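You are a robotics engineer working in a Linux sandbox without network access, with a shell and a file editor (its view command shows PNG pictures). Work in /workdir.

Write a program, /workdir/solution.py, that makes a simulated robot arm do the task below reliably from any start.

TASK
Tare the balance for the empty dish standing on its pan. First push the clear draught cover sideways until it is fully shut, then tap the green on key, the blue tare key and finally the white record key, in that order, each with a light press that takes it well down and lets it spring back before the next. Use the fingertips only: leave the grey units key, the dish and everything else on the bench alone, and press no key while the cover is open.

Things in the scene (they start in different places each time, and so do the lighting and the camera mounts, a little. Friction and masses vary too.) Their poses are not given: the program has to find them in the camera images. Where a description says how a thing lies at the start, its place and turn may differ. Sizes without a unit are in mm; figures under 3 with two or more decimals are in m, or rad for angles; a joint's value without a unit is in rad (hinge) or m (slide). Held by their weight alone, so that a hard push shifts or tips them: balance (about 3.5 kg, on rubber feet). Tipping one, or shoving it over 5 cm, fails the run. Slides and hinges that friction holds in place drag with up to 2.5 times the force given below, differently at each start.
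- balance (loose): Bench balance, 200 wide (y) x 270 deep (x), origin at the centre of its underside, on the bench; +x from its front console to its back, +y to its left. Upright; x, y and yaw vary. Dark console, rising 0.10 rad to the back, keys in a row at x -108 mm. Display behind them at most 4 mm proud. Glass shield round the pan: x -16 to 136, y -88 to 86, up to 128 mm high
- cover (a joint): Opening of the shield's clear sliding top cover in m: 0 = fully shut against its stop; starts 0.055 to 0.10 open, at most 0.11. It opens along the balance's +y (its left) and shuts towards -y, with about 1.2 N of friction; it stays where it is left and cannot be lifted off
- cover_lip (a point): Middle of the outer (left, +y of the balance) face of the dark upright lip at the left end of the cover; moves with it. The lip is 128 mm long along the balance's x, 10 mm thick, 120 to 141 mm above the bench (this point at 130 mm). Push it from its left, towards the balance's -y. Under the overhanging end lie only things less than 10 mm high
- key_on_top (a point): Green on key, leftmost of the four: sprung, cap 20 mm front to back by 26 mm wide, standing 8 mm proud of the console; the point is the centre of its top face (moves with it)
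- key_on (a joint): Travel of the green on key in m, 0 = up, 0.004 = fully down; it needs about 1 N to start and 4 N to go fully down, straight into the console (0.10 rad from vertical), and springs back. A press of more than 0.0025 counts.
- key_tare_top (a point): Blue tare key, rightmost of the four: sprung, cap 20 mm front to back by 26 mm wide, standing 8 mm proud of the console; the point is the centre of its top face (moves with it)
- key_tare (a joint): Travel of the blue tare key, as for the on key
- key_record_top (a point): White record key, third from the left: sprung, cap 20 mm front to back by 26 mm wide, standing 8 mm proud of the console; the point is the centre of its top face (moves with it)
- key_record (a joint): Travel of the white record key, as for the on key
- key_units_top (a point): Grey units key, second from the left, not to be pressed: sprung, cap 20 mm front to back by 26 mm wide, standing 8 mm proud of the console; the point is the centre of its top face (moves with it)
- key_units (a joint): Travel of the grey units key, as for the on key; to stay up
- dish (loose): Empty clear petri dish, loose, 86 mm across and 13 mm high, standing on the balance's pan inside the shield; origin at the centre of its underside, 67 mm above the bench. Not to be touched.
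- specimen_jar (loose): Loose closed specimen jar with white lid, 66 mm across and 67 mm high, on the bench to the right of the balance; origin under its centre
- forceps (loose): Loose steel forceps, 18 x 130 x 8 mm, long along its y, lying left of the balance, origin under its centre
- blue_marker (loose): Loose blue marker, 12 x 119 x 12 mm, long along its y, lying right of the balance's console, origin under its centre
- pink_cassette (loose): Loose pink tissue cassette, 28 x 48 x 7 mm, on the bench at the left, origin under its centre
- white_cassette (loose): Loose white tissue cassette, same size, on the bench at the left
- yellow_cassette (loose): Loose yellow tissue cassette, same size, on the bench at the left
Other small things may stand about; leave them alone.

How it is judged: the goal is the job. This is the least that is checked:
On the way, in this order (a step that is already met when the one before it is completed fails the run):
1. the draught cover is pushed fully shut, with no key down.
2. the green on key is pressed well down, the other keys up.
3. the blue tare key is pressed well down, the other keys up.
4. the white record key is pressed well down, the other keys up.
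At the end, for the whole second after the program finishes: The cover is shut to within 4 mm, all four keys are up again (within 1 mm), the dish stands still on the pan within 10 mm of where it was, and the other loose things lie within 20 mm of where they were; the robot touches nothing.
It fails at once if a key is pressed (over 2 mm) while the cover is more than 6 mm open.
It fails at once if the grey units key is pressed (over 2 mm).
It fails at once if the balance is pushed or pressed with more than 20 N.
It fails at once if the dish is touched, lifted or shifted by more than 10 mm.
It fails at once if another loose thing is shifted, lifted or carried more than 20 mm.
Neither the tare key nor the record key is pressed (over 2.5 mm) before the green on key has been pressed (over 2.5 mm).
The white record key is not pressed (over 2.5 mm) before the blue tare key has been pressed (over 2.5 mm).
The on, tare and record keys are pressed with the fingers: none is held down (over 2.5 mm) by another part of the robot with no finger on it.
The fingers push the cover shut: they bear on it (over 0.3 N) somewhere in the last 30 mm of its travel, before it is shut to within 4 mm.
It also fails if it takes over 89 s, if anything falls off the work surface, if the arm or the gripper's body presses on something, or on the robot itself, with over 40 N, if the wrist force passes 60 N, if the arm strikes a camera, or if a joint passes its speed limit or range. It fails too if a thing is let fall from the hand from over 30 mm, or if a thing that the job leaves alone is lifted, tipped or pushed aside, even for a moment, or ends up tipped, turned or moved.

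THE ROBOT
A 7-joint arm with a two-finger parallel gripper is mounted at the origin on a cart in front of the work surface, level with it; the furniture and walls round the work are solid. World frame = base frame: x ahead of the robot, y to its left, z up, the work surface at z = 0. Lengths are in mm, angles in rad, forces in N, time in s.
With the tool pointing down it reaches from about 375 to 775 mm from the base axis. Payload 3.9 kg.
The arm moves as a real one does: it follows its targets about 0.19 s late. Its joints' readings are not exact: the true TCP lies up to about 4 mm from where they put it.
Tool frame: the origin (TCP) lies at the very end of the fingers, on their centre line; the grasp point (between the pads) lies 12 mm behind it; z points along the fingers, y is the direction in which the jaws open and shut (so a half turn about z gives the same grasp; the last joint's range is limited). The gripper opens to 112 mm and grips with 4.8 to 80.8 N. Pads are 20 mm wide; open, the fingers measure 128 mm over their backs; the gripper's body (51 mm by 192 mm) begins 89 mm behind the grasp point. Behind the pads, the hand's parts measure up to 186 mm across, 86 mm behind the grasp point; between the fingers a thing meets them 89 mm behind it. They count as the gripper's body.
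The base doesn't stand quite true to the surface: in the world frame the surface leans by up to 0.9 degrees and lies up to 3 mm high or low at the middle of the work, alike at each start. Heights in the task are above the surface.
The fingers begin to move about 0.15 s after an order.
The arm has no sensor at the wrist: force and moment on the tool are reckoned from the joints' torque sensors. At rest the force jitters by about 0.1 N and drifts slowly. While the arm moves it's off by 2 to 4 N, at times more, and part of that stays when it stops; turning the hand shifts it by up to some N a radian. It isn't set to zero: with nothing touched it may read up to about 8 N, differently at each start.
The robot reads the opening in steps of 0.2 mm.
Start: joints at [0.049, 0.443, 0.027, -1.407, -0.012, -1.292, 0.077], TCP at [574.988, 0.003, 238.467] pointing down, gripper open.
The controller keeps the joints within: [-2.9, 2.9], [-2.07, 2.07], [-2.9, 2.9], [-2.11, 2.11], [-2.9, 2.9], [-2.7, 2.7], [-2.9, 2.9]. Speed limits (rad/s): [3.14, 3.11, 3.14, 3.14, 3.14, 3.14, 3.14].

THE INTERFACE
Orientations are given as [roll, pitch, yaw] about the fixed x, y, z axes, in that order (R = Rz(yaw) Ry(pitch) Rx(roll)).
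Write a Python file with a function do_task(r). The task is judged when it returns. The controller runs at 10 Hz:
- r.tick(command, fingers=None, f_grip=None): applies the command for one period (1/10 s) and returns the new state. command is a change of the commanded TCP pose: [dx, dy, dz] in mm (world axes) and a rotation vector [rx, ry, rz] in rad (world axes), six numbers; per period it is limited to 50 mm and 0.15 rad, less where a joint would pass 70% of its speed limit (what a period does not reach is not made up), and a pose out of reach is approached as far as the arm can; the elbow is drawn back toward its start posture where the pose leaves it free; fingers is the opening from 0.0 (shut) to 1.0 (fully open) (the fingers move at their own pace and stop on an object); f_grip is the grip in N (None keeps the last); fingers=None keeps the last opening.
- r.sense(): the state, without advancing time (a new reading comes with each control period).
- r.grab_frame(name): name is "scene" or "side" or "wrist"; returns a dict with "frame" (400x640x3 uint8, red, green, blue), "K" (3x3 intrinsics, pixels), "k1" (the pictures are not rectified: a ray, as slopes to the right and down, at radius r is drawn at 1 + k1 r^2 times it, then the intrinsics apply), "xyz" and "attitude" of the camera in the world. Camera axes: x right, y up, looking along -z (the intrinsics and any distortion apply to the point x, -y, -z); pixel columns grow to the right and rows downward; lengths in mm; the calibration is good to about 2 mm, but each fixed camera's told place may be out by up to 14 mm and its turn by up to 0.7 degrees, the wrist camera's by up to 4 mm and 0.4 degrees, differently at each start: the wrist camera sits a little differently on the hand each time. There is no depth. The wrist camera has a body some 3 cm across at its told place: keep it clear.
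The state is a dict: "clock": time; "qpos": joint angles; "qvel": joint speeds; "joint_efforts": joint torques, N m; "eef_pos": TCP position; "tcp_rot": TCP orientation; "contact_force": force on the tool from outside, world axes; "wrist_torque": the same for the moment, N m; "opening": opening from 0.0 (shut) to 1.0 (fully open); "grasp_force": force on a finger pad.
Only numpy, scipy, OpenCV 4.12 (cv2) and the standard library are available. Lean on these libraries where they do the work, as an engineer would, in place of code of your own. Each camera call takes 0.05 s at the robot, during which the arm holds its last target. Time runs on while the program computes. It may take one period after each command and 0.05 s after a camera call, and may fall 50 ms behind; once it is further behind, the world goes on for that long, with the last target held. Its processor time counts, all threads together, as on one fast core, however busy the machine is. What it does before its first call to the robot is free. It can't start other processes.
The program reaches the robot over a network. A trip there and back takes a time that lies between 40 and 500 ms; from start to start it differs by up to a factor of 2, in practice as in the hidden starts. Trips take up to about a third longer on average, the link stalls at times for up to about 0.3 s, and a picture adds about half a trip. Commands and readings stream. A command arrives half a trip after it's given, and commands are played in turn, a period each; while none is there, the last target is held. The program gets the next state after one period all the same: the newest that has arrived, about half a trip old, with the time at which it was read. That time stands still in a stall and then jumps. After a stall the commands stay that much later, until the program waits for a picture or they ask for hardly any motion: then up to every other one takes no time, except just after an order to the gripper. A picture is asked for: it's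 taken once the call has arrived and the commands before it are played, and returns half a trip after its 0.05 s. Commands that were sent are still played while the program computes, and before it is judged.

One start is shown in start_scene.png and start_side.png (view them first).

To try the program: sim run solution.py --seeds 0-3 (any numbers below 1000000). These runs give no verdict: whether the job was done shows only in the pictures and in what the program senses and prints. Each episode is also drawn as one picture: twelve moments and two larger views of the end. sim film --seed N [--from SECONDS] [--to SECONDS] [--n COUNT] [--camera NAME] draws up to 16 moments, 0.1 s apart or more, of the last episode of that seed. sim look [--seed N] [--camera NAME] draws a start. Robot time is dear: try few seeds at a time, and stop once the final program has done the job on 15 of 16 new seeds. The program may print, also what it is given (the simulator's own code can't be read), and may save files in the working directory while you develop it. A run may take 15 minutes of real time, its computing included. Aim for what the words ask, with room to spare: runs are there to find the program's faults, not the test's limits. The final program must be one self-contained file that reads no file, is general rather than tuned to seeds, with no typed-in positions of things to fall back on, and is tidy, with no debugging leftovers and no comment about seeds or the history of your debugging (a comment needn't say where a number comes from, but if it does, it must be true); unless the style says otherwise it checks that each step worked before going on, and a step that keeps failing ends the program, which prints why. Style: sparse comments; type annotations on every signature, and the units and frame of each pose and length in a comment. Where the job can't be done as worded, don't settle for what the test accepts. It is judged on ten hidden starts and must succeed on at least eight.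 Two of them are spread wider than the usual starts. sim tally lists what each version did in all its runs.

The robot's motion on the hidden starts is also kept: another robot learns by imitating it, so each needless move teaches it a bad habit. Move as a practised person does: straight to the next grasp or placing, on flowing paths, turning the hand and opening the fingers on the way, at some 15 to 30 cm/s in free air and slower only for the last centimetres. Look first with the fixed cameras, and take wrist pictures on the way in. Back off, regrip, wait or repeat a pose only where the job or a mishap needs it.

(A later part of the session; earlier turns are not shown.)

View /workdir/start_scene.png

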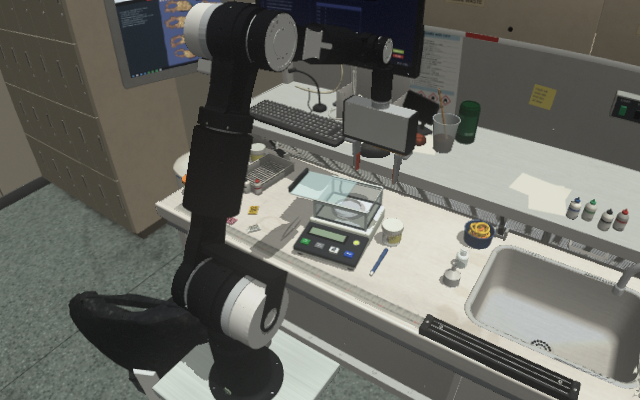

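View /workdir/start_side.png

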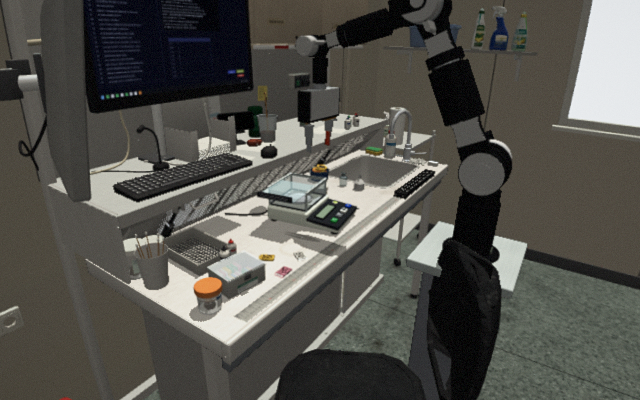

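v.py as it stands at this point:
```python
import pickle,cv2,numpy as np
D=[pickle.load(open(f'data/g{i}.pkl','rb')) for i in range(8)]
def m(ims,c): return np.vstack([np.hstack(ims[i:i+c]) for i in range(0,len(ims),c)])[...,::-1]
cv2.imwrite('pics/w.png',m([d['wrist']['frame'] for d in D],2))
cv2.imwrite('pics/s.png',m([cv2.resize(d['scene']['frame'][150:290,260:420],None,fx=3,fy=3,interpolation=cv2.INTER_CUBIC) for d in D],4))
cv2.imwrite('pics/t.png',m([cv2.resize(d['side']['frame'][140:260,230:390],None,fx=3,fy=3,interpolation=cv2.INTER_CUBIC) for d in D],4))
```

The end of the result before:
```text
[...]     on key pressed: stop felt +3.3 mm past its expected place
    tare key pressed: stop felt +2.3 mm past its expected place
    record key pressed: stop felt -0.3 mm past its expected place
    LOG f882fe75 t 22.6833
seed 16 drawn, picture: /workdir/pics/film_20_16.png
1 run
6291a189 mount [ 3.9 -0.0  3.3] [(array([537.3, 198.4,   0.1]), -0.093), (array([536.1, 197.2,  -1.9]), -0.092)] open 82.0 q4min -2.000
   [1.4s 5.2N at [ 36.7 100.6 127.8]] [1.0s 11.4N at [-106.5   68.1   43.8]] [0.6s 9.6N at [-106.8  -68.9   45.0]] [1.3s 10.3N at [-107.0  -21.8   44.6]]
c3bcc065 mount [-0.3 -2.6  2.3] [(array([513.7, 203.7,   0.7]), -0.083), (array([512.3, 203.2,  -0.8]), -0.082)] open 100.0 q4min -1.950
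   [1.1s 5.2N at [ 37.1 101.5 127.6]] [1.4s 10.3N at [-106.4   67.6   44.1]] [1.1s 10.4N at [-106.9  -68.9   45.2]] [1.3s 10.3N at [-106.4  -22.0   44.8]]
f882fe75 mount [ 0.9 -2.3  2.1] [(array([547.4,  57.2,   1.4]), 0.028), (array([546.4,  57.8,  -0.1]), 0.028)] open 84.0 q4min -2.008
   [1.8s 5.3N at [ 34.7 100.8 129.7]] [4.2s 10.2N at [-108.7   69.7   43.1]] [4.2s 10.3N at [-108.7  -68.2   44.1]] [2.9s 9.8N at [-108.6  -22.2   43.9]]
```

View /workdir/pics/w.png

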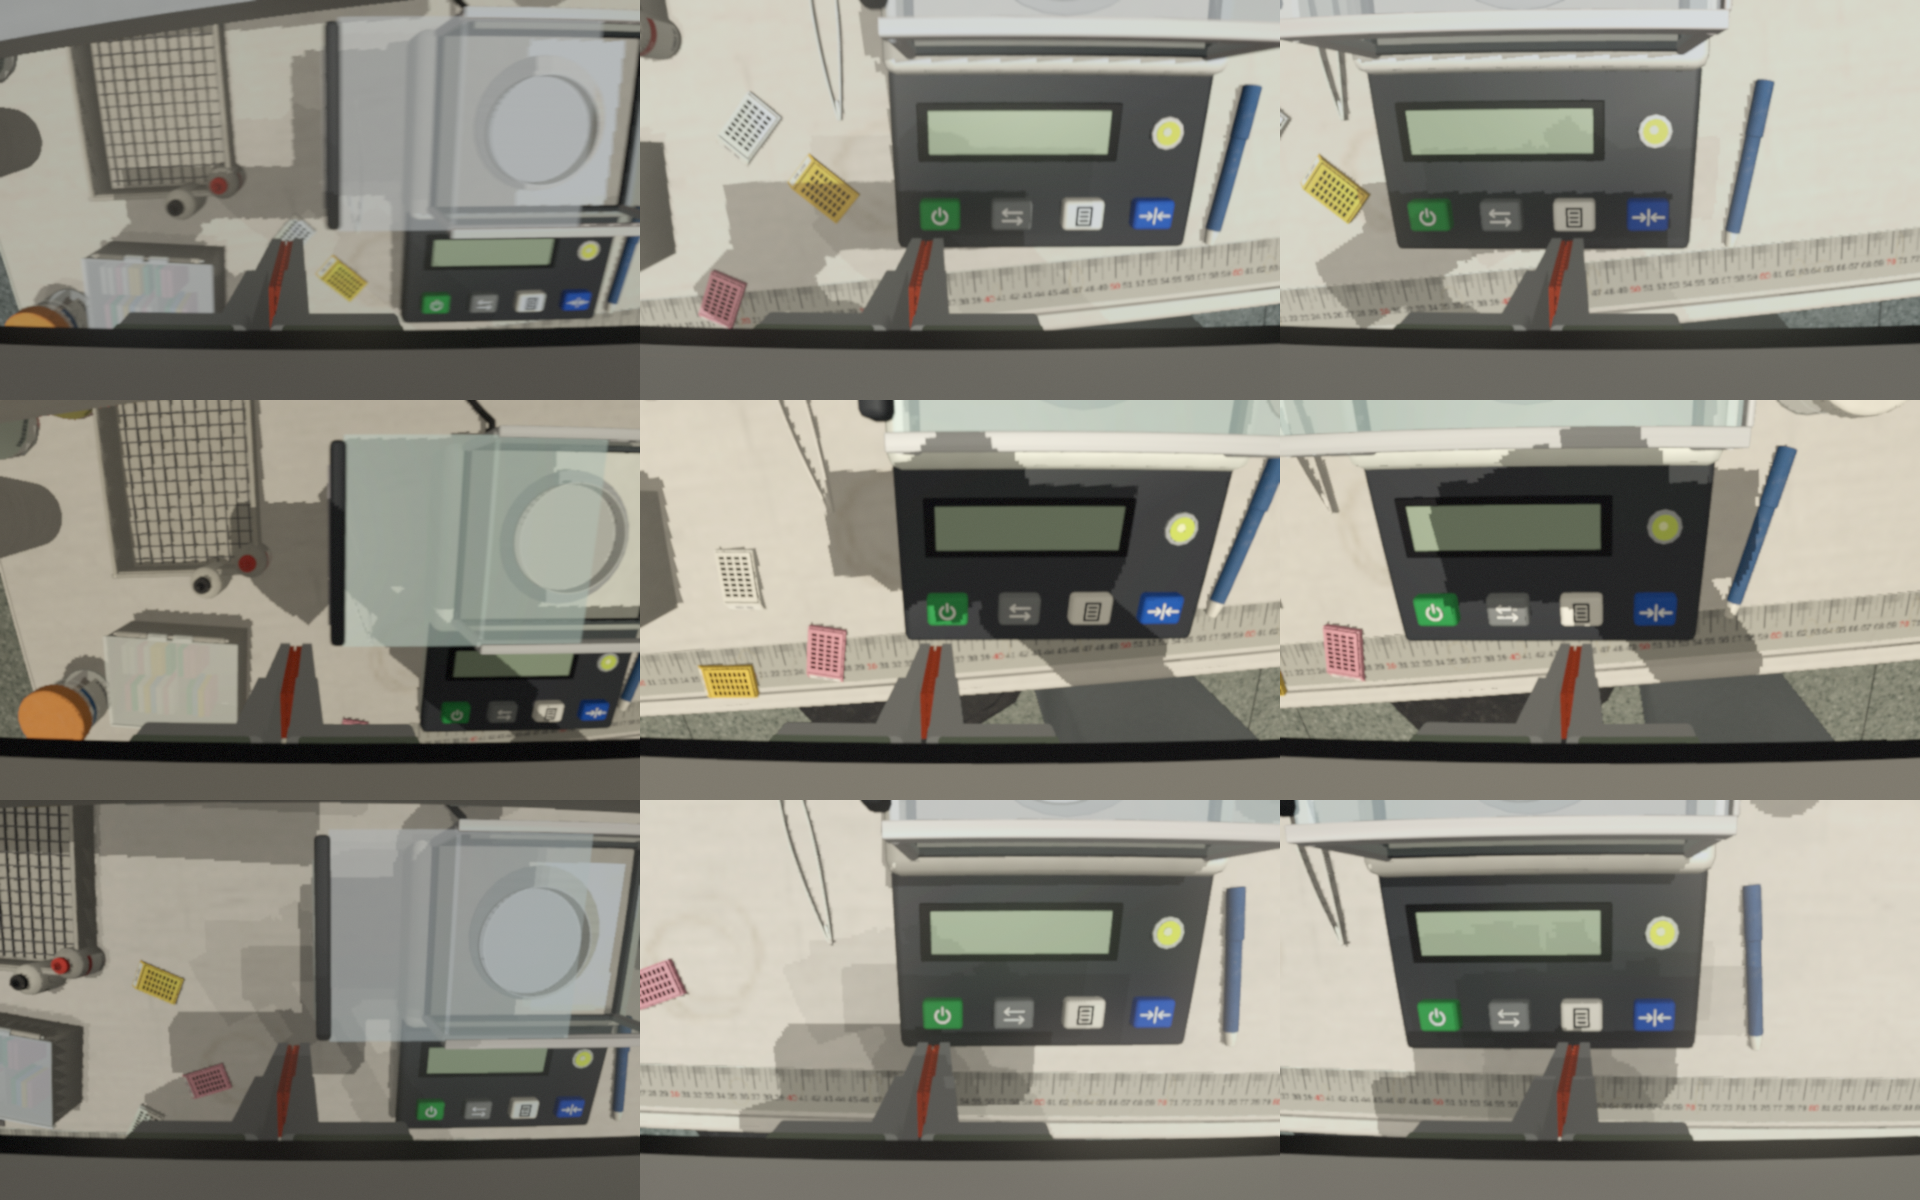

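```bash
cd /workdir; sed -i 's/<= 0.93 \*/<= 0.92 */' solution.py; cat solution.py; awk 'length>120' solution.py
```

View /workdir/pics/film_18_15.png

```text
"""Shut the balance's draught cover, then tap its on, tare and record keys.

Lengths are in mm, angles in rad, forces in N, times in s. "World" is the robot's base frame.
"Balance" is the balance's frame: x to its back, y to its left, z up from its underside.
"""
from __future__ import annotations

from dataclasses import dataclass
from itertools import product
from typing import Any

import cv2
import numpy as np
from scipy.interpolate import BSpline
from scipy.spatial.transform import Rotation

Array = np.ndarray

PERIOD = 0.1  # s
TRIES = 3
GREEN, BLUE = 1, 2  # colour channels

# The balance's shape: mm, balance frame.
KEY_X, KEY_Z = -108.0, 48.0  # centres of the caps' top faces
KEY_Y = {"on": 69.0, "tare": -69.0, "record": -23.0}
KEY_SPAN = KEY_Y["on"] - KEY_Y["tare"]
KEY_TRAVEL = 4.0
KEY_UP = np.array([-np.sin(0.1), 0.0, np.cos(0.1)])  # unit vector out of the console
LIP_SHUT_Y = 93.0  # outer face of the lip with the cover shut
LIP_Z, LIP_HEIGHT, LIP_THICKNESS = 130.5, 21.0, 10.0
MAX_OPENING = 110.0

# The hand's shape: mm, tool frame.
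PADS_MIDDLE = np.array([1.0, 0.0, -37.4])  # midway between the open pads, as the wrist camera sees them
PADS_APART = 112.0
FINGER_BACK = 8.0  # from the TCP to where the shut fingers meet the lip
FINGER_HALF_WIDTH = 10.0
MOUNT_TOLERANCE = 4.0  # how far the wrist camera may be from its told place

# TCP places: mm, balance frame.
LOOK_X, LOOK_Z = 5.0, 195.0  # the wrist camera sees both lip and keys from here
PUSH_X, PUSH_Z = 35.0, 125.0
LIP_CLEARANCE = 24.0  # left of the lip on the way down
KEY_LOOK_HEIGHT, HOP_HEIGHT = 50.0, 22.0  # above the caps

# Nearer the base axis than this (mm) the elbow runs short of range, and the hand leans its wrist outwards.
UPRIGHT_REACH = 415.0
LEAN_PER_MM, MAX_LEAN = 0.003, 0.12  # rad/mm, rad

FREE_SPEED, PUSH_SPEED = 270.0, 130.0  # mm/s
ACCELERATION = 700.0  # mm/s^2


class StepFailed(Exception):
    pass


@dataclass(frozen=True)
class Touch:
    """How to feel for a hard stop; lengths in mm along the push."""
    lead: float  # most the target may run ahead of the measured TCP, which bounds the force
    force: float  # N of rise that marks the stop
    window: float  # how far from its expected place the stop may lie


COVER_TOUCH = Touch(lead=2.8, force=4.0, window=4.5)
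KEY_TOUCH = Touch(lead=1.5, force=6.0, window=4.5)


@dataclass(frozen=True)
class Balance:
    origin: Array  # mm, world
    yaw: float  # rad, world

    def direction(self, vector: Any) -> Array:
        """Balance-frame vectors in world axes."""
        return Rotation.from_euler("z", self.yaw).apply(np.array(vector, float))

    def place(self, points: Any) -> Array:
        """Balance-frame points (mm) in the world (mm)."""
        return self.origin + self.direction(points)

    def key(self, name: str, height: float) -> Array:
        """The point `height` mm above a cap's top along its travel; mm, world."""
        return self.place(np.array([KEY_X, KEY_Y[name], KEY_Z]) + height * KEY_UP)

    @staticmethod
    def from_keys(on: Array, tare: Array) -> Balance:
        """From the tops of the two outer keys (mm, world)."""
        yaw = float(np.arctan2(tare[0] - on[0], on[1] - tare[1]))
        return Balance((on + tare) / 2 - Rotation.from_euler("z", yaw).apply([KEY_X, 0, KEY_Z]), yaw)


class View:
    def __init__(self, shot: dict[str, Any], mount_error: Array | None = None) -> None:
        """`mount_error` leads from the camera's told place to its true one; mm, optical axes."""
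        self.image = np.asarray(shot["frame"], np.float32)
        self.intrinsics = np.array(shot["K"], float)
        self.distortion = np.array([shot["k1"], 0.0, 0.0, 0.0])
        # Optical axes (right, down, ahead) in the world.
        self.axes = Rotation.from_euler("xyz", shot["attitude"]).as_matrix() @ np.diag([1.0, -1.0, -1.0])
        self.centre = np.array(shot["xyz"], float)  # mm, world
        if mount_error is not None:
            self.centre += self.axes @ mount_error

    def rays(self, pixels: Any) -> Array:
        """World directions through the pixels."""
        pixels = np.array(pixels, float).reshape(-1, 1, 2)
        slopes = cv2.undistortPoints(pixels, self.intrinsics, self.distortion).reshape(-1, 2)
        return np.c_[slopes, np.ones(len(slopes))] @ self.axes.T

    def on_level(self, pixels: Any, z: float) -> Array:
        """Where the pixels' rays cross height `z`; mm, world."""
        rays = self.rays(pixels)
        return self.centre + rays * (z - self.centre[2]) / rays[:, 2:]

    def brightness(self, points: Array) -> Array:
        """Log brightness seen at a grid of points (mm, world); NaN outside the picture."""
        local = (points.reshape(-1, 3) - self.centre) @ self.axes
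        pixels = cv2.projectPoints(local, np.zeros(3), np.zeros(3), self.intrinsics, self.distortion)[0]
        pixels = pixels.reshape(*points.shape[:2], 2).astype(np.float32)
        grey = cv2.cvtColor(self.image, cv2.COLOR_RGB2GRAY)
        return np.log(10 + cv2.remap(grey, pixels, None, cv2.INTER_LINEAR, borderValue=np.nan))


def centroid(weights: Array) -> Array:
    """Centre (column, row) of a weight image or an outline."""
    moments = cv2.moments(weights)
    return np.array([moments["m10"], moments["m01"]]) / moments["m00"]


def measure_mount_error(view: View, state: dict[str, Any]) -> Array | None:
    """The wrist camera's offset from its told place (mm, optical axes), if both open pads show cleanly."""
    red, green, blue = cv2.split(cv2.GaussianBlur(view.image, (0, 0), 0.7))
    # Colour differences, unlike ratios, survive sheen; yellow and blue things score low.
    redness = red - green - np.maximum(green - blue, 4 * (blue - green))
    level = cv2.dilate(redness, np.ones((7, 7), np.uint8))
    mask = ((redness > 0.4 * level) & (level > 14)).astype(np.uint8)
    outlines, _ = cv2.findContours(mask, cv2.RETR_EXTERNAL, cv2.CHAIN_APPROX_SIMPLE)
    pads = sorted(outlines, key=cv2.contourArea)[-2:]
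    if len(pads) < 2 or any(cv2.contourArea(pad) <= 0.92 * cv2.contourArea(cv2.convexHull(pad)) for pad in pads):
        return None
    tool = Rotation.from_euler("xyz", state["tcp_rot"]).as_matrix()
    rays = view.rays([centroid(pad) for pad in pads]) @ tool
    rays /= rays[:, 2:]
    depth = PADS_APART / abs(rays[0, 1] - rays[1, 1])
    error = PADS_MIDDLE - (view.centre - state["eef_pos"]) @ tool - depth * rays.mean(axis=0)  # mm, tool
    return view.axes.T @ tool @ error if np.abs(error).max() < MOUNT_TOLERANCE + 1.5 else None


def coloured_patches(view: View, channel: int) -> list[Array]:
    """Convex outlines (pixels) of the patches in which one colour channel dominates."""
    planes = list(cv2.split(view.image))
    own = planes.pop(channel)
    mask = (own - np.maximum(*planes) > np.maximum(0.2 * own, 12)).astype(np.uint8)
    mask = cv2.morphologyEx(mask, cv2.MORPH_CLOSE, np.ones((3, 3), np.uint8))
    outlines, _ = cv2.findContours(mask, cv2.RETR_EXTERNAL, cv2.CHAIN_APPROX_SIMPLE)
    return [hull for hull in map(cv2.convexHull, outlines) if cv2.contourArea(hull) >= 4]


def find_outer_keys(view: View, least_area: float) -> tuple[Array, Array] | None:
    """Outlines (pixels) of the green and blue patches, over `least_area` mm^2, that best fit the row's ends."""
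    def cap_sized(channel: int) -> list[tuple[Array, Array, float]]:
        caps = []
        for hull in coloured_patches(view, channel):
            corners = view.on_level(hull, KEY_Z)
            area = cv2.contourArea(corners[:, :2].astype(np.float32))  # mm^2
            if least_area < area < 2000 and view.rays(hull)[:, 2].max() < 0:
                caps.append((hull, view.on_level(centroid(hull), KEY_Z)[0], area))
        return caps

    console = np.array([(KEY_X + dx, y, KEY_Z - 8) for dx in (0, 20) for y in (-46, 0, 46)])  # mm, balance
    best, best_cost = None, np.inf
    for (green, on, on_area), (blue, tare, tare_area) in product(cap_sized(GREEN), cap_sized(BLUE)):
        misfit = abs(np.linalg.norm(on - tare) / KEY_SPAN - 1)
        if misfit > 0.12:
            continue
        shade = np.median(view.brightness(Balance.from_keys(on, tare).place(console)[None]))
        cost = 5 * misfit + shade + 0.3 * abs(np.log(on_area / tare_area))
        if shade < np.log(135) and cost < best_cost:
            best, best_cost = (green, blue), cost
    return best


def symbol_centre(view: View, hull: Array, channel: int) -> Array:
    """Centre (pixels) of the white symbol on a coloured cap; colour ratios keep shadows out of it."""
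    x, y, width, height = cv2.boundingRect(hull)
    patch = view.image[y:y + height, x:x + width]
    cap = cv2.fillConvexPoly(np.zeros((height + 2, width + 2), np.uint8), hull - (x - 1, y - 1), 1)
    inner = cv2.distanceTransform(cap, cv2.DIST_L2, 3)[1:-1, 1:-1] > 0.1 * np.sqrt(cap.sum())
    whiteness = patch[..., 0] / (patch[..., channel] + 1)
    low, high = np.percentile(whiteness[inner], [30, 98])
    weights = np.clip(2 * (whiteness - low) / (high - low) - 0.6, 0, 1) * inner
    return centroid(weights.astype(np.float32)) + (x, y)


def locate_from_afar(view: View) -> Balance | None:
    """Rough pose, with the keys taken to be at their usual height."""
    keys = find_outer_keys(view, least_area=250)
    if keys is None:
        return None
    return Balance.from_keys(*view.on_level([centroid(hull) for hull in keys], KEY_Z - 3))


def locate_from_near(view: View) -> Balance | None:
    """Fine pose, with the keys' height from how far apart they appear; both caps must be in full view."""
    keys = find_outer_keys(view, least_area=480)
    if keys is None:
        return None
    rays = view.rays([symbol_centre(view, hull, channel) for hull, channel in zip(keys, (GREEN, BLUE))])
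    rays /= -rays[:, 2:]
    tops = view.centre + rays * KEY_SPAN / np.linalg.norm(rays[0] - rays[1])
    return Balance.from_keys(*tops) if abs(tops[0, 2] - KEY_Z) < 15 else None


def measure_opening(view: View, balance: Balance) -> float | None:
    """The cover's opening (mm): where along its track a band is darker than both its flanks."""
    ys = np.arange(0.0, 280.0)  # mm, balance; a sample's index is its y
    grid = np.stack(np.meshgrid(np.linspace(20, 100, 9), ys, [LIP_Z]), axis=-1).reshape(-1, 3)
    profile = np.median(view.brightness(balance.place(grid).reshape(len(ys), -1, 3)), axis=1)
    eye = balance.direction(np.eye(3)) @ (view.centre - balance.origin)  # mm, balance
    openings = np.arange(-8.0, MAX_OPENING + 12)
    contrast = []
    for opening in openings:
        middle = int(LIP_SHUT_Y + opening - LIP_THICKNESS / 2)
        half = round((LIP_THICKNESS + LIP_HEIGHT * abs(eye[1] - middle) / (eye[2] - LIP_Z)) / 2)
        flanks = profile[middle - half - 6:middle - half], profile[middle + half + 1:middle + half + 7]
        contrast.append(np.mean(flanks, axis=1).min() - profile[middle - half:middle + half + 1].mean())
    best = int(np.argmax(np.nan_to_num(contrast)))
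    return float(openings[best]) if contrast[best] > 0.2 else None


def plan_path(corners: Array, speed: float, gentle_end: bool) -> tuple[Array, Array]:
    """Times (s) and points (mm, world) along the corners, rounded off, from rest to rest."""
    degree = min(2, len(corners) - 1)
    knots = np.r_[np.zeros(degree), np.linspace(0, 1, len(corners) - degree + 1), np.ones(degree)]
    points = BSpline(knots, corners, degree)(np.linspace(0, 1, 200))
    chords = np.diff(points, axis=0)
    steps = np.linalg.norm(chords, axis=1) + 1e-9
    along = np.r_[0, np.cumsum(steps)]
    curvature = np.linalg.norm(np.diff(chords / steps[:, None], axis=0), axis=1) / steps[1:]
    limit = np.r_[0, np.minimum(speed, np.sqrt(ACCELERATION / (curvature + 1e-9))), 0]
    if gentle_end:
        limit = np.minimum(limit, 20 + 6 * (along[-1] - along))
    speeds = np.sqrt(np.min(limit ** 2 + 2 * ACCELERATION * np.abs(along[:, None] - along), axis=1))
    return np.r_[0, np.cumsum(2 * steps / (speeds[1:] + speeds[:-1]))], points


class Arm:
    """Moves the shut fingers and keeps track of the commanded pose."""

    def __init__(self, robot: Any) -> None:
        self.robot = robot
        self.states = [robot.sense()]
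        self.target = np.array(self.states[0]["eef_pos"], float)  # mm, world
        self.attitude = Rotation.from_euler("xyz", self.states[0]["tcp_rot"])  # tool in the world
        self.mount_error = measure_mount_error(View(robot.grab_frame("wrist")), robot.sense())
        # With the camera's mount unmeasured, feeling for a stop begins this much (mm) earlier.
        self.doubt = MOUNT_TOLERANCE if self.mount_error is None else 0.0

    @property
    def tcp(self) -> Array:
        """Measured TCP; mm, world."""
        return np.asarray(self.states[-1]["eef_pos"])

    def look(self) -> View:
        return View(self.robot.grab_frame("wrist"), self.mount_error)

    def step(self, target: Array, turn: Any = (0.0, 0.0, 0.0)) -> None:
        """One period towards `target` (mm, world), turning by the rotation vector `turn` (rad, world)."""
        self.states.append(self.robot.tick([*(target - self.target), *turn], fingers=0.0, f_grip=20.0))
        self.target, self.attitude = target, Rotation.from_rotvec(turn) * self.attitude

    def move(self, corners: Any, attitude: Rotation | None = None, speed: float = FREE_SPEED,
             gentle_end: bool = False, least_time: float = 0.2) -> None:
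        """Sweep along `corners` (mm, world) to the last one, turning to `attitude` (world) on the way."""
        times, points = plan_path(np.vstack([self.target, corners]), speed, gentle_end)
        turn = np.zeros(3) if attitude is None else (attitude * self.attitude.inv()).as_rotvec()
        count = int(np.ceil(max(times[-1], least_time, 1.5 * np.linalg.norm(turn)) / PERIOD))
        shares = np.linspace(0, 1, count + 1)
        for share, turn_share in zip(shares[1:], np.diff(shares ** 2 * (3 - 2 * shares))):
            target = np.array([np.interp(share * times[-1], times, axis) for axis in points.T])
            self.step(target, turn * turn_share)

    def feel_stop(self, expected: Array, direction: Array, touch: Touch) -> float | None:
        """Ease on along `direction` (world) until a hard stop pushes back.

        Returns how far (mm) past `expected` (mm, world) it lies, or None if none is near there.
        """
        lead, window = touch.lead, touch.window + self.doubt
        for _ in range(round(8.0 / PERIOD)):
            depths = (np.array([state["eef_pos"] for state in self.states]) - expected) @ direction
            forces = -np.array([state["contact_force"] for state in self.states]) @ direction
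            rise = forces[-1] - np.median(forces[depths < -window - 1][-5:])
            if rise > touch.force and depths[-1] > -window:
                return float(depths[-1])
            if rise > 2 * touch.force or depths[-1] > window:
                break
            gap = lead - (self.target - self.tcp) @ direction
            fresh = self.states[-1]["clock"] > self.states[-2]["clock"]
            if fresh and abs(gap) < 0.1 and depths[-1] - depths[-2] < 0.03 * touch.lead:
                lead += 0.04 * touch.lead  # held by friction, short of the stop's force
            self.step(self.target + direction * np.clip(gap, 0, touch.lead / 3))
        return None

    def wait_above(self, z: float) -> None:
        """Hold until the TCP has risen past height `z` (mm, world)."""
        for _ in range(round(2.0 / PERIOD)):
            if self.tcp[2] > z:
                return
            self.step(self.target)
        raise StepFailed("the fingers did not come clear of the keys")


def pointing_down(yaw: float, lean: float = 0.0) -> Rotation:
    """Tool attitude in the world, its wrist leaning ahead by `lean`; rad."""
    return Rotation.from_euler("xyz", [np.pi, lean, yaw])


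def survey(robot: Any) -> tuple[Balance, float]:
    """Rough balance pose and cover opening (mm) from the fixed cameras."""
    for _ in range(TRIES):
        poses, weights, openings = [], [], []
        for name, weight in (("scene", 2.0), ("side", 1.0)):
            view = View(robot.grab_frame(name))
            balance = locate_from_afar(view)
            if balance is not None:
                poses.append([*balance.origin[:2], balance.yaw])
                weights.append(weight)
                openings.append(measure_opening(view, balance))
        if poses:
            x, y, yaw = np.average(poses, axis=0, weights=weights)
            widest = max((opening for opening in openings if opening is not None), default=MAX_OPENING)
            return Balance(np.array([x, y, 0.0]), float(yaw)), min(widest, MAX_OPENING)
    raise StepFailed("neither fixed camera shows the balance's keys")


def look_at_cover(arm: Arm, balance: Balance, opening: float) -> tuple[Balance, float]:
    """Go above and left of the lip; returns the fine balance pose and the opening (mm)."""
    for attempt in range(TRIES):
        spot = [LOOK_X - 30 * attempt, LIP_SHUT_Y + opening + LIP_CLEARANCE - 25 * attempt, LOOK_Z + 15 * attempt]
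        arm.move(balance.place(spot), pointing_down(balance.yaw), least_time=1.0)
        view = arm.look()
        seen = locate_from_near(view)
        seen_opening = None if seen is None else measure_opening(view, seen)
        if seen_opening is not None:
            return seen, seen_opening
    raise StepFailed("the wrist camera does not show the keys and the cover's lip")


def shut_cover(arm: Arm, balance: Balance, opening: float) -> Balance:
    """Push the lip until its stop is felt at the shut position; returns the fine balance pose."""
    stop_y = LIP_SHUT_Y + FINGER_BACK  # TCP; mm, balance
    for _ in range(TRIES):
        balance, opening = look_at_cover(arm, balance, opening)
        clear_y = LIP_SHUT_Y + opening + LIP_CLEARANCE
        path = [(PUSH_X - 10, clear_y, PUSH_Z + 40), (PUSH_X, clear_y, PUSH_Z),
                (PUSH_X, clear_y - 14, PUSH_Z), (PUSH_X, stop_y + arm.doubt, PUSH_Z)]
        arm.move(balance.place(path), pointing_down(balance.yaw), PUSH_SPEED, gentle_end=True)
        left = balance.direction([0, 1, 0])
        depth = arm.feel_stop(balance.place([PUSH_X, stop_y, PUSH_Z]), -left, COVER_TOUCH)
        if depth is not None:
            print(f"cover shut: stop felt {depth:+.1f} mm past its expected place")
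            return balance
        aside = arm.tcp + 20 * left
        arm.move([aside, aside + (0, 0, 45)])
        opening = 20.0
    raise StepFailed("the cover's stop was not felt at the shut position")


def look_at_keys(arm: Arm, balance: Balance, name: str, via: Any, attitude: Rotation) -> Balance:
    """Go by `via` (mm, world) to above a key, just clear of hiding it; returns the pose seen from there."""
    for attempt in range(TRIES):
        spot = balance.key(name, KEY_LOOK_HEIGHT + 20 * attempt) + balance.direction([-6, 0, 0])
        arm.move([*via, spot], attitude, gentle_end=True)
        seen = locate_from_near(arm.look())
        if seen is not None and np.linalg.norm(seen.key(name, 0) - balance.key(name, 0)) < 10:
            return seen
        via = []
    raise StepFailed("the wrist camera does not show the keys where they were")


def tap_keys(arm: Arm, balance: Balance) -> None:
    """From the shut cover, go round the shield's corner and tap each key down to its stop."""
    nearest = min(np.linalg.norm(balance.key(name, 0)[:2]) for name in KEY_Y)
    lean = float(np.clip((UPRIGHT_REACH - nearest) * LEAN_PER_MM, 0, MAX_LEAN))
    attitude = pointing_down(balance.yaw, lean)
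    round_corner = [(PUSH_X - 3, LIP_SHUT_Y + 24, PUSH_Z), (-60, LIP_SHUT_Y + 20, PUSH_Z)]
    balance = look_at_keys(arm, balance, "on", balance.place(round_corner), attitude)
    expected = -KEY_TRAVEL + FINGER_HALF_WIDTH * lean  # TCP above a cap's rest height at the stop; mm
    felt: list[float] = []  # the same, as felt on each key so far
    last = None
    for name in ("on", "tare", "record"):
        for _ in range(TRIES):
            hop = [balance.key(last, HOP_HEIGHT), balance.key(name, HOP_HEIGHT)] if last else []
            # The record key lies between the two already felt; until then, assume the higher stop.
            height = float(np.mean(felt)) if name == "record" else max([expected, *felt])
            arm.move([*hop, balance.key(name, 10), balance.key(name, height + arm.doubt - 0.3)], gentle_end=True)
            depth = arm.feel_stop(balance.key(name, height), -balance.direction(KEY_UP), KEY_TOUCH)
            if depth is not None:
                break
            balance, last = look_at_keys(arm, balance, name, [], attitude), None
        else:
            raise StepFailed(f"the {name} key's stop was not felt")
        felt.append(height - depth)
        last = name
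        print(f"{name} key pressed: stop felt {depth:+.1f} mm past its expected place")
    arm.move(balance.key("record", KEY_LOOK_HEIGHT))
    arm.wait_above(balance.key("record", 10)[2])


def do_task(r: Any) -> None:
    try:
        balance, opening = survey(r)
        arm = Arm(r)
        balance = shut_cover(arm, balance, opening)
        tap_keys(arm, balance)
    except StepFailed as reason:
        print(f"stopped: {reason}")
```

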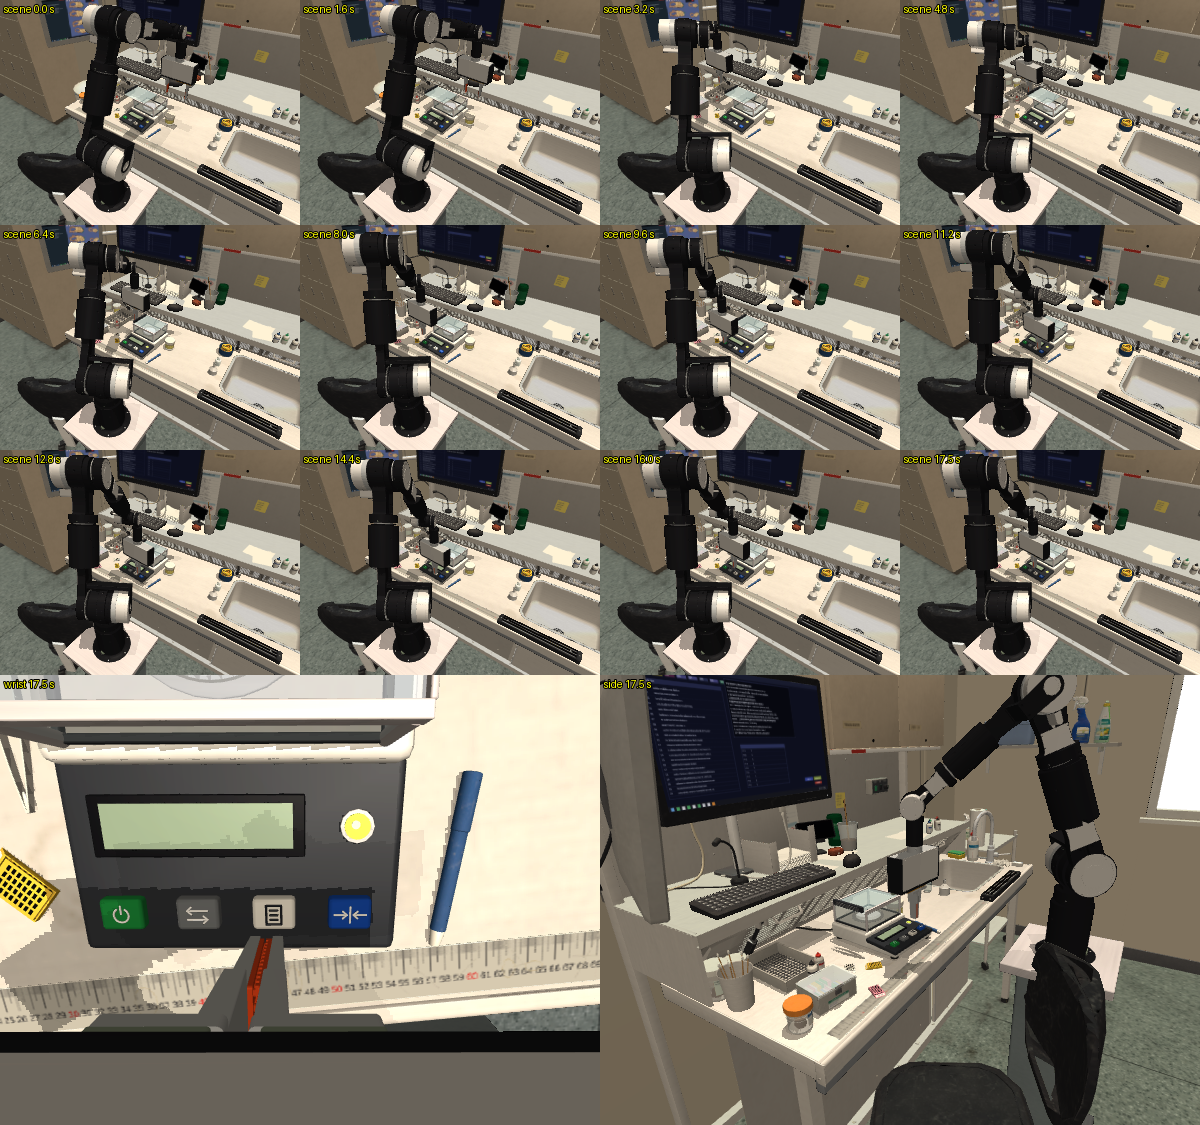

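```bash
cd /workdir; python3 - <<'E'
s=open('solution.py').read()
def rep(a,b):
    global s
    assert s.count(a)==1,a
    s=s.replace(a,b)
rep('''            depths = (np.array(''','''            if np.linalg.norm(np.cross(self.tcp - expected, direction)) > FINGER_HALF_WIDTH:
                self.step(self.target)  # the readings lag: they do not show the fingers here yet
                continue
            depths = (np.array(''')
rep('''    return Balance.from_keys(*view.on_level([centroid(hull) for hull in keys], KEY_Z - 3))''','''    return Balance.from_keys(*view.on_level([centroid(hull) for hull in keys], KEY_Z - CAP_HEIGHT / 2))''')
rep('KEY_Z - 8) for','KEY_Z - CAP_HEIGHT) for')
rep('''    console = np.array([(KEY_X + dx, y, KEY_Z - CAP_HEIGHT) for dx in (0, 20) for y in (-46, 0, 46)])  # mm, balance
''','''    # Bare, dark spots of the console between and behind the keys; mm, balance.
    console = np.array([(KEY_X + dx, y, KEY_Z - CAP_HEIGHT) for dx in (0, 20) for y in (-46, 0, 46)])
''')
rep('KEY_TRAVEL = 4.0\n','KEY_TRAVEL, CAP_HEIGHT = 4.0, 8.0\n')
rep('''    """Rough pose, with the keys taken to be at their usual height."""''','''    """Rough pose, with the balance taken to stand at z = 0."""''')
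rep('def cap_sized(channel: int) -> list[tuple[Array, Array, float]]:\n','def cap_sized(channel: int) -> list[tuple[Array, Array, float]]:\n        """Outline (pixels), centre (mm, world) and area (mm^2) of each likely cap."""\n')
rep('''rounded off, from rest to rest."""''','''rounded off, at up to `speed` mm/s."""''')
open('solution.py','w').write(s)
E
cat > m.py <<'E'
import pickle,glob,numpy as np
src=open('solution.py').read()
import sys,types
F={'scene':[],'side':[],'wrist':[]}
for fn in glob.glob('data/r_*'):
    p=pickle.load(open(fn,'rb'))[2]
    for n,f,i in p[:2]+p[3:]: F[n].append(f)
for i in range(8):
    d=pickle.load(open(f'data/g{i}.pkl','rb'));F['scene'].append(d['scene']);F['side'].append(d['side'])
def trial(a,b):
    m=types.ModuleType('x');sys.modules['x']=m;assert a in src;exec(src.replace(a,b),m.__dict__)
    o=[]
    for n in F:
        B=[(m.locate_from_near if n=='wrist' else m.locate_from_afar)(m.View(f)) for f in F[n]]
        o.append(f"{n} {sum(b is not None for b in B)}/{len(B)}")
    n=sum((lambda v:(lambda b:b is not None and m.measure_opening(v,b) is not None)(m.locate_from_near(v)))(m.View(f)) for f in F['wrist'][::2])
    print(b,o,'lip',n)
for r,c in((.2,12),(.12,8),(.15,9),(.26,12),(.3,12),(.2,18),(.2,24)): trial('0.2 * own, 12',f'{r} * own, {c}')
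for v in (115,100,85): trial('np.log(135)',f'np.log({v})')
for v in (.4,.6): trial('contrast[best] > 0.2',f'contrast[best] > {v}')
trial('least_area=480','least_area=540')
E
python3 m.py
```

```text
0.2 * own, 12 ['scene 18/18', 'side 18/18', 'wrist 20/20'] lip 10
0.12 * own, 8 ['scene 18/18', 'side 18/18', 'wrist 20/20'] lip 10
0.15 * own, 9 ['scene 18/18', 'side 18/18', 'wrist 20/20'] lip 10
0.26 * own, 12 ['scene 18/18', 'side 18/18', 'wrist 20/20'] lip 10
0.3 * own, 12 ['scene 18/18', 'side 18/18', 'wrist 20/20'] lip 10
0.2 * own, 18 ['scene 18/18', 'side 18/18', 'wrist 20/20'] lip 10
0.2 * own, 24 ['scene 18/18', 'side 18/18', 'wrist 20/20'] lip 10
np.log(115) ['scene 18/18', 'side 13/18', 'wrist 20/20'] lip 10
np.log(100) ['scene 18/18', 'side 11/18', 'wrist 20/20'] lip 10
np.log(85) ['scene 18/18', 'side 6/18', 'wrist 18/20'] lip 10
contrast[best] > 0.4 ['scene 18/18', 'side 18/18', 'wrist 20/20'] lip 9
contrast[best] > 0.6 ['scene 18/18', 'side 18/18', 'wrist 20/20'] lip 3
least_area=540 ['scene 18/18', 'side 18/18', 'wrist 19/20'] lip 10
```

```bash
cd /workdir; python3 - <<'E'
s=open('solution.py').read()
def rep(a,b):
    global s
    assert s.count(a)==1,a
    s=s.replace(a,b)
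rep('from scipy.spatial','from scipy.signal import find_peaks\nfrom scipy.spatial')
rep('MAX_OPENING = 110.0\n','MIN_OPENING, MAX_OPENING = 45.0, 110.0  # the stretch of its track on which the open cover is sought\n')
rep('np.arange(-8.0, MAX_OPENING + 12)','np.arange(MIN_OPENING, MAX_OPENING + 12)')
rep('''    best = int(np.argmax(np.nan_to_num(contrast)))
    return float(openings[best]) if contrast[best] > 0.2 else None
''','''    contrast = np.nan_to_num(contrast)
    bands, _ = find_peaks(contrast, height=max(0.2, 0.5 * contrast.max()), distance=LIP_THICKNESS)
    # Of several likely bands the outermost is safe: the fingers come down beyond them all.
    return min(float(openings[bands[-1]]), MAX_OPENING) if len(bands) else None
''')
rep('min(widest, MAX_OPENING)','widest')
rep('''        seen_opening = None if seen is None else measure_opening(view, seen)
        if seen_opening is not None:
            return seen, seen_opening
    raise StepFailed("the wrist camera does not show the keys and the cover's lip")''','''        if seen is not None:
            return seen, measure_opening(view, seen) or MAX_OPENING
    raise StepFailed("the wrist camera does not show the keys from beside the cover")''')
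rep("        opening = 20.0\n","        opening = MIN_OPENING\n")
rep('''    """Go above and left of the lip; returns the fine balance pose and the opening (mm)."""''','''    """Go above and left of the lip; returns the fine pose and the opening (mm; the widest if unclear)."""''')
open('solution.py','w').write(s)
E
python3 - <<'E'
import pickle,glob,os
os.chdir('/workdir')
from solution import *
for fn in glob.glob('data/r_*'):
    p=pickle.load(open(fn,'rb'))[2]
    print([measure_opening(View(f),(locate_from_near if n=='wrist' else locate_from_afar)(View(f))) for n,f,i in p[:2]+p[3:4]],end=' ')
E
echo; sim run solution.py --seeds 100-107
```

```text
[107.0, 93.0, 100.0] [89.0, 67.0, 84.0] [96.0, 68.0, 82.0] [82.0, 63.0, 72.0] [91.0, 73.0, 84.0] [85.0, 66.0, 79.0] [75.0, 64.0, 70.0] [65.0, 54.0, 60.0] [91.0, 75.0, 85.0] [65.0, 49.0, 65.0] 
seed 100: ran (15.78 s)
  peaks (forces smoothed over 0.04 s; joint_speed as a share of its limit): {'wrist_N': 12.21, 'joint_speed': 0.25}
  printed:
    cover shut: stop felt -0.2 mm past its expected place
    on key pressed: stop felt +0.8 mm past its expected place
    tare key pressed: stop felt -0.3 mm past its expected place
    record key pressed: stop felt -0.2 mm past its expected place
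seed 101: ran (15.11 s)
  peaks (forces smoothed over 0.04 s; joint_speed as a share of its limit): {'wrist_N': 11.91, 'joint_speed': 0.22}
  printed:
    cover shut: stop felt -0.5 mm past its expected place
    on key pressed: stop felt +0.5 mm past its expected place
    tare key pressed: stop felt -0.5 mm past its expected place
    record key pressed: stop felt -0.2 mm past its expected place
seed 102: ran (18.24 s)
  peaks (forces smoothed over 0.04 s; joint_speed as a share of its limit): {'wrist_N': 13.01, 'joint_speed': 0.24}
  printed:
    cover shut: stop felt -0.6 mm past its expected place
    on key pressed: stop felt +2.1 mm past its expected place
    tare key pressed: stop felt +1.1 mm past its expected place
    record key pressed: stop felt -0.1 mm past its expected place
seed 103: ran (15.28 s)
  peaks (forces smoothed over 0.04 s; joint_speed as a share of its limit): {'wrist_N': 14.45, 'joint_speed': 0.23}
  printed:
    cover shut: stop felt -0.4 mm past its expected place
    on key pressed: stop felt +0.2 mm past its expected place
    tare key pressed: stop felt -0.6 mm past its expected place
    record key pressed: stop felt -0.2 mm past its expected place
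seed 104: ran (16.06 s)
  peaks (forces smoothed over 0.04 s; joint_speed as a share of its limit): {'wrist_N': 11.34, 'joint_speed': 0.24}
  printed:
    cover shut: stop felt -0.6 mm past its expected place
    on key pressed: stop felt +1.3 mm past its expected place
    tare key pressed: stop felt +0.2 mm past its expected place
    record key pressed: stop felt -0.1 mm past its expected place
seed 105: ran (15.57 s)
  peaks (forces smoothed over 0.04 s; joint_speed as a share of its limit): {'wrist_N': 15.52, 'joint_speed': 0.25}
  printed:
    cover shut: stop felt -0.0 mm past its expected place
    on key pressed: stop felt +0.2 mm past its expected place
    tare key pressed: stop felt -0.8 mm past its expected place
    record key pressed: stop felt -0.1 mm past its expected place
seed 106: ran (16.68 s)
  peaks (forces smoothed over 0.04 s; joint_speed as a share of its limit): {'wrist_N': 13.5, 'joint_speed': 0.23}
  printed:
    cover shut: stop felt -0.2 mm past its expected place
    on key pressed: stop felt +0.4 mm past its expected place
    tare key pressed: stop felt -0.7 mm past its expected place
    record key pressed: stop felt -0.2 mm past its expected place
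seed 107: ran (14.54 s)
  peaks (forces smoothed over 0.04 s; joint_speed as a share of its limit): {'wrist_N': 11.6, 'joint_speed': 0.21}
  printed:
    cover shut: stop felt -0.2 mm past its expected place
    on key pressed: stop felt -0.3 mm past its expected place
    tare key pressed: stop felt -0.9 mm past its expected place
    record key pressed: stop felt -0.2 mm past its expected place
seed 100 drawn, picture: /workdir/pics/film_28_100.png
seed 101 drawn, picture: /workdir/pics/film_28_101.png
seed 102 drawn, picture: /workdir/pics/film_28_102.png
seed 103 drawn, picture: /workdir/pics/film_28_103.png
seed 104 drawn, picture: /workdir/pics/film_28_104.png
seed 105 drawn, picture: /workdir/pics/film_28_105.png
seed 106 drawn, picture: /workdir/pics/film_28_106.png
seed 107 drawn, picture: /workdir/pics/film_28_107.png
8 run
```

```bash
cd /workdir; sim run solution.py --seeds 108-115 | grep -v drawn; python3 - <<'E'
import cv2,glob,numpy as np
I=[cv2.imread(glob.glob(f'/workdir/pics/film_*_{s}.png')[-1]) for s in range(100,116)]
T=[np.hstack([cv2.resize(i[675:,:600],(240,180),interpolation=cv2.INTER_AREA),cv2.resize(i[850:1000,770:1000],(260,180),interpolation=cv2.INTER_CUBIC)]) for i in I]
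cv2.imwrite('/workdir/pics/w.png',np.vstack([np.hstack(T[i:i+4]) for i in range(0,16,4)]))
E
sim tally
```

View /workdir/pics/w.png

```text
seed 108: ran (16.33 s)
  peaks (forces smoothed over 0.04 s; joint_speed as a share of its limit): {'wrist_N': 12.81, 'joint_speed': 0.23}
  printed:
    cover shut: stop felt -1.9 mm past its expected place
    on key pressed: stop felt +0.8 mm past its expected place
    tare key pressed: stop felt -0.3 mm past its expected place
    record key pressed: stop felt -0.3 mm past its expected place
seed 109: ran (16.07 s)
  peaks (forces smoothed over 0.04 s; joint_speed as a share of its limit): {'wrist_N': 12.41, 'joint_speed': 0.25}
  printed:
    cover shut: stop felt -1.2 mm past its expected place
    on key pressed: stop felt +1.0 mm past its expected place
    tare key pressed: stop felt -0.0 mm past its expected place
    record key pressed: stop felt -0.1 mm past its expected place
seed 110: ran (14.67 s)
  peaks (forces smoothed over 0.04 s; joint_speed as a share of its limit): {'wrist_N': 12.26, 'joint_speed': 0.22}
  printed:
    cover shut: stop felt -1.3 mm past its expected place
    on key pressed: stop felt +0.9 mm past its expected place
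    tare key pressed: stop felt -0.1 mm past its expected place
    record key pressed: stop felt -0.3 mm past its expected place
seed 111: ran (14.52 s)
  peaks (forces smoothed over 0.04 s; joint_speed as a share of its limit): {'wrist_N': 12.82, 'joint_speed': 0.2}
  printed:
    cover shut: stop felt -0.3 mm past its expected place
    on key pressed: stop felt +0.5 mm past its expected place
    tare key pressed: stop felt -0.5 mm past its expected place
    record key pressed: stop felt -0.2 mm past its expected place
seed 112: ran (16.32 s)
  peaks (forces smoothed over 0.04 s; joint_speed as a share of its limit): {'wrist_N': 12.05, 'joint_speed': 0.24}
  printed:
    cover shut: stop felt -0.7 mm past its expected place
    on key pressed: stop felt +0.5 mm past its expected place
    tare key pressed: stop felt -0.6 mm past its expected place
    record key pressed: stop felt -0.7 mm past its expected place
seed 113: ran (15.68 s)
  peaks (forces smoothed over 0.04 s; joint_speed as a share of its limit): {'wrist_N': 11.44, 'joint_speed': 0.2}
  printed:
    cover shut: stop felt -1.5 mm past its expected place
    on key pressed: stop felt +1.4 mm past its expected place
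    tare key pressed: stop felt +0.4 mm past its expected place
    record key pressed: stop felt -0.3 mm past its expected place
seed 114: ran (15.12 s)
  peaks (forces smoothed over 0.04 s; joint_speed as a share of its limit): {'wrist_N': 13.45, 'joint_speed': 0.22}
  printed:
    cover shut: stop felt -0.3 mm past its expected place
    on key pressed: stop felt +0.5 mm past its expected place
    tare key pressed: stop felt -0.4 mm past its expected place
    record key pressed: stop felt -0.3 mm past its expected place
seed 115: ran (16.43 s)
  peaks (forces smoothed over 0.04 s; joint_speed as a share of its limit): {'wrist_N': 14.79, 'joint_speed': 0.24}
  printed:
    cover shut: stop felt +0.1 mm past its expected place
    on key pressed: stop felt +0.2 mm past its expected place
    tare key pressed: stop felt -0.9 mm past its expected place
    record key pressed: stop felt -0.1 mm past its expected place
8 run
version 1, grab.py: 8 runs, on seeds 0-7; peak wrist force 0 N, highest fall 0 mm, largest shift of a thing to be left alone 0 mm
version 2, probe.py: 1 runs, on seeds 1; peak wrist force 26 N, highest fall 0 mm, largest shift of a thing to be left alone 0 mm
version 3, dev.py: 2 runs, on seeds 1-2; peak wrist force 15 N, highest fall 0 mm, largest shift of a thing to be left alone 0 mm
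version 4, dev.py: 6 runs, on seeds 10-15; peak wrist force 28 N, highest fall 0 mm, largest shift of a thing to be left alone 0 mm
version 5, dev.py: 1 runs, on seeds 15; peak wrist force 14 N, highest fall 0 mm, largest shift of a thing to be left alone 0 mm
version 6, dev2.py: 1 runs, on seeds 18; peak wrist force 12 N, highest fall 0 mm, largest shift of a thing to be left alone 0 mm
version 7, dev3.py: 1 runs, on seeds 16; peak wrist force 11 N, highest fall 0 mm, largest shift of a thing to be left alone 0 mm
version 8, solution.py as it stands: 16 runs, on seeds 100-115; peak wrist force 16 N, highest fall 0 mm, largest shift of a thing to be left alone 0 mm
```

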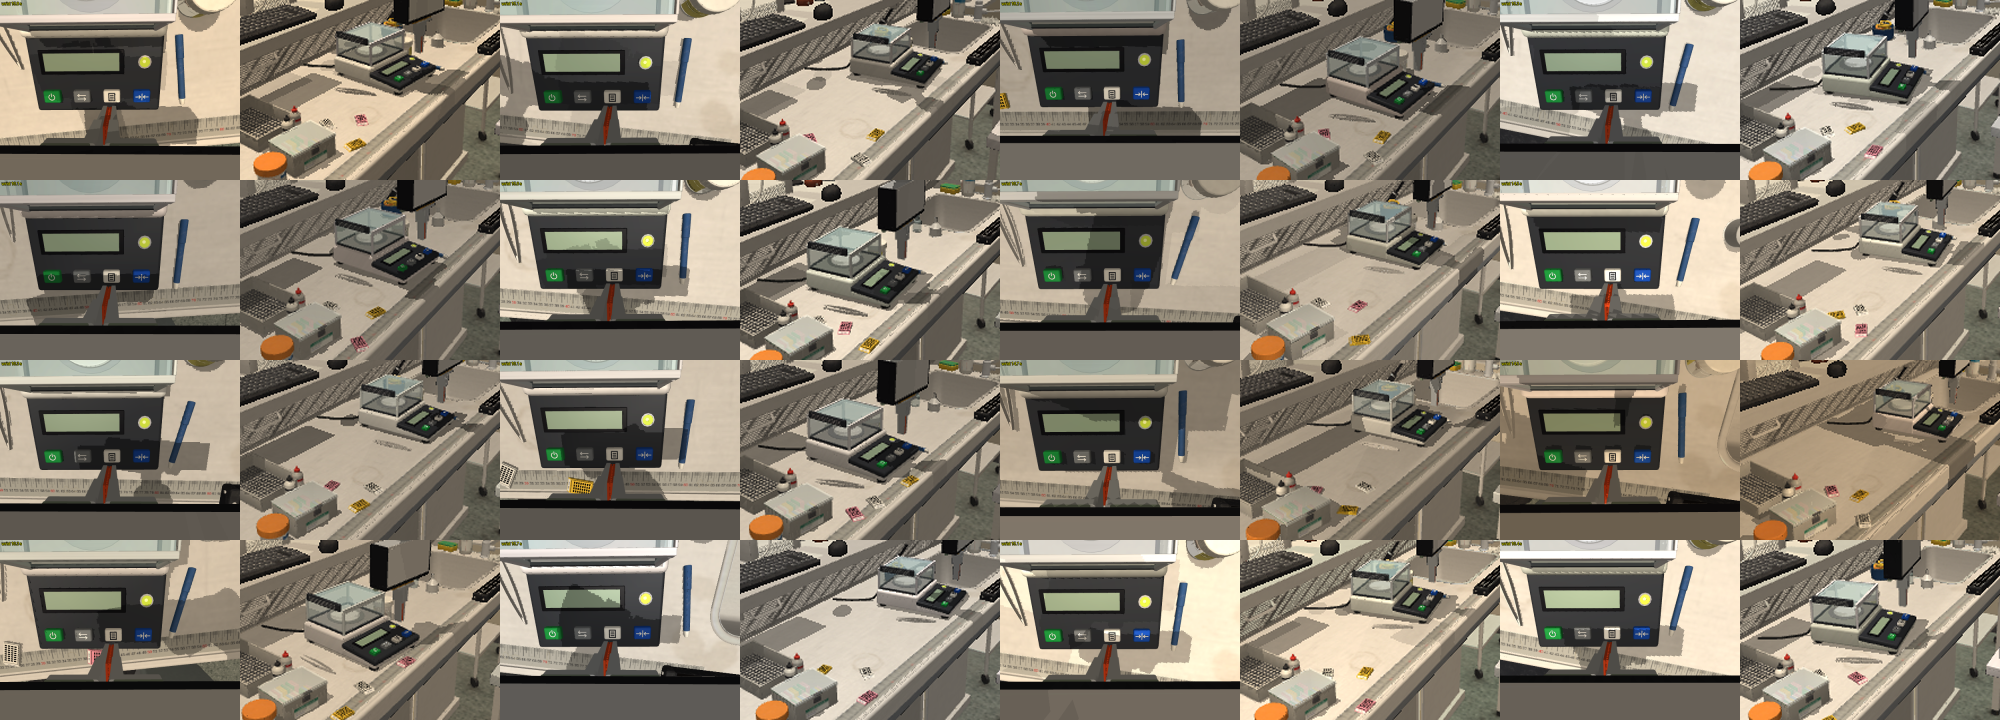

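```bash
cd /workdir; f=$(sim film --seed 108 --from 4.5 --to 8 --n 8 --camera wrist | grep -o '/workdir/pics/[^ ]*png'); cp $f pics/w.png; rm -f dev2.py dev3.py
```

View /workdir/pics/w.png

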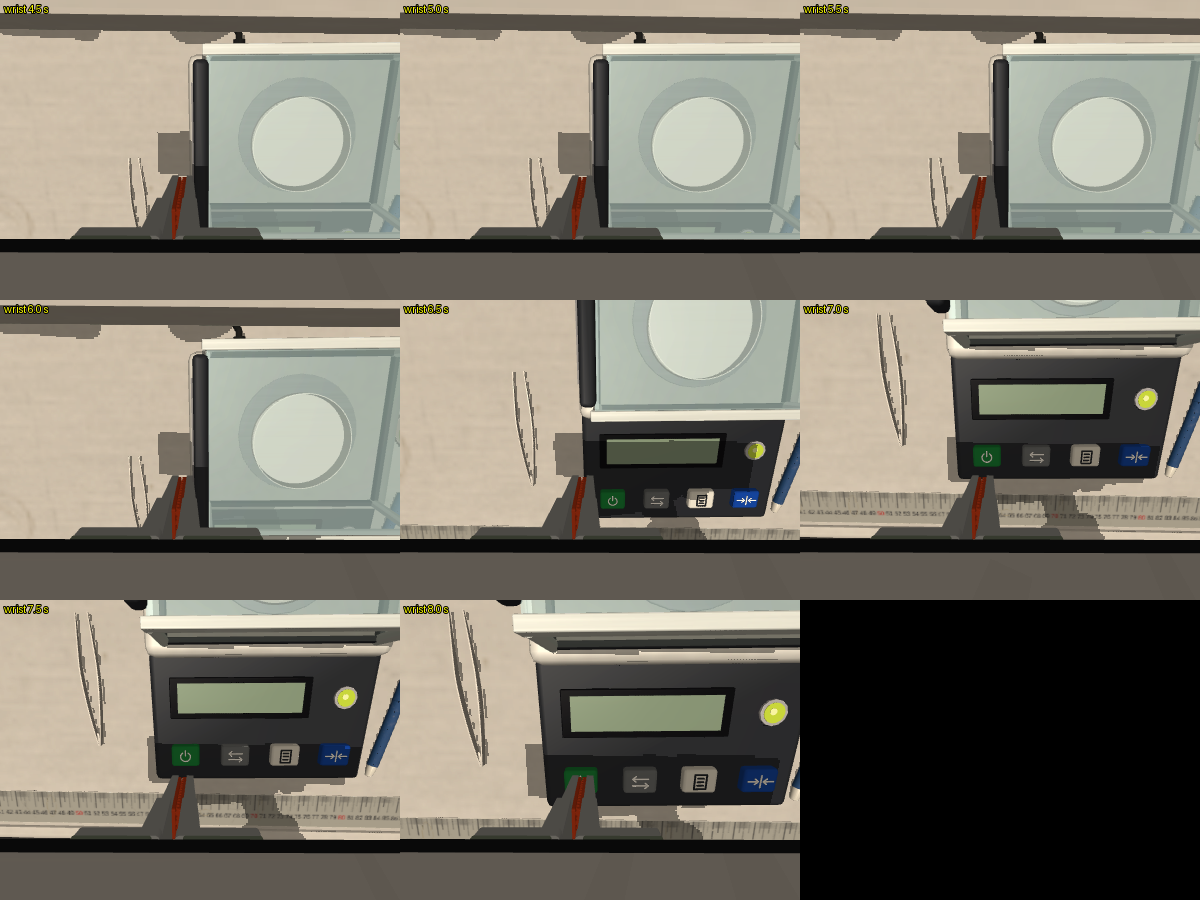

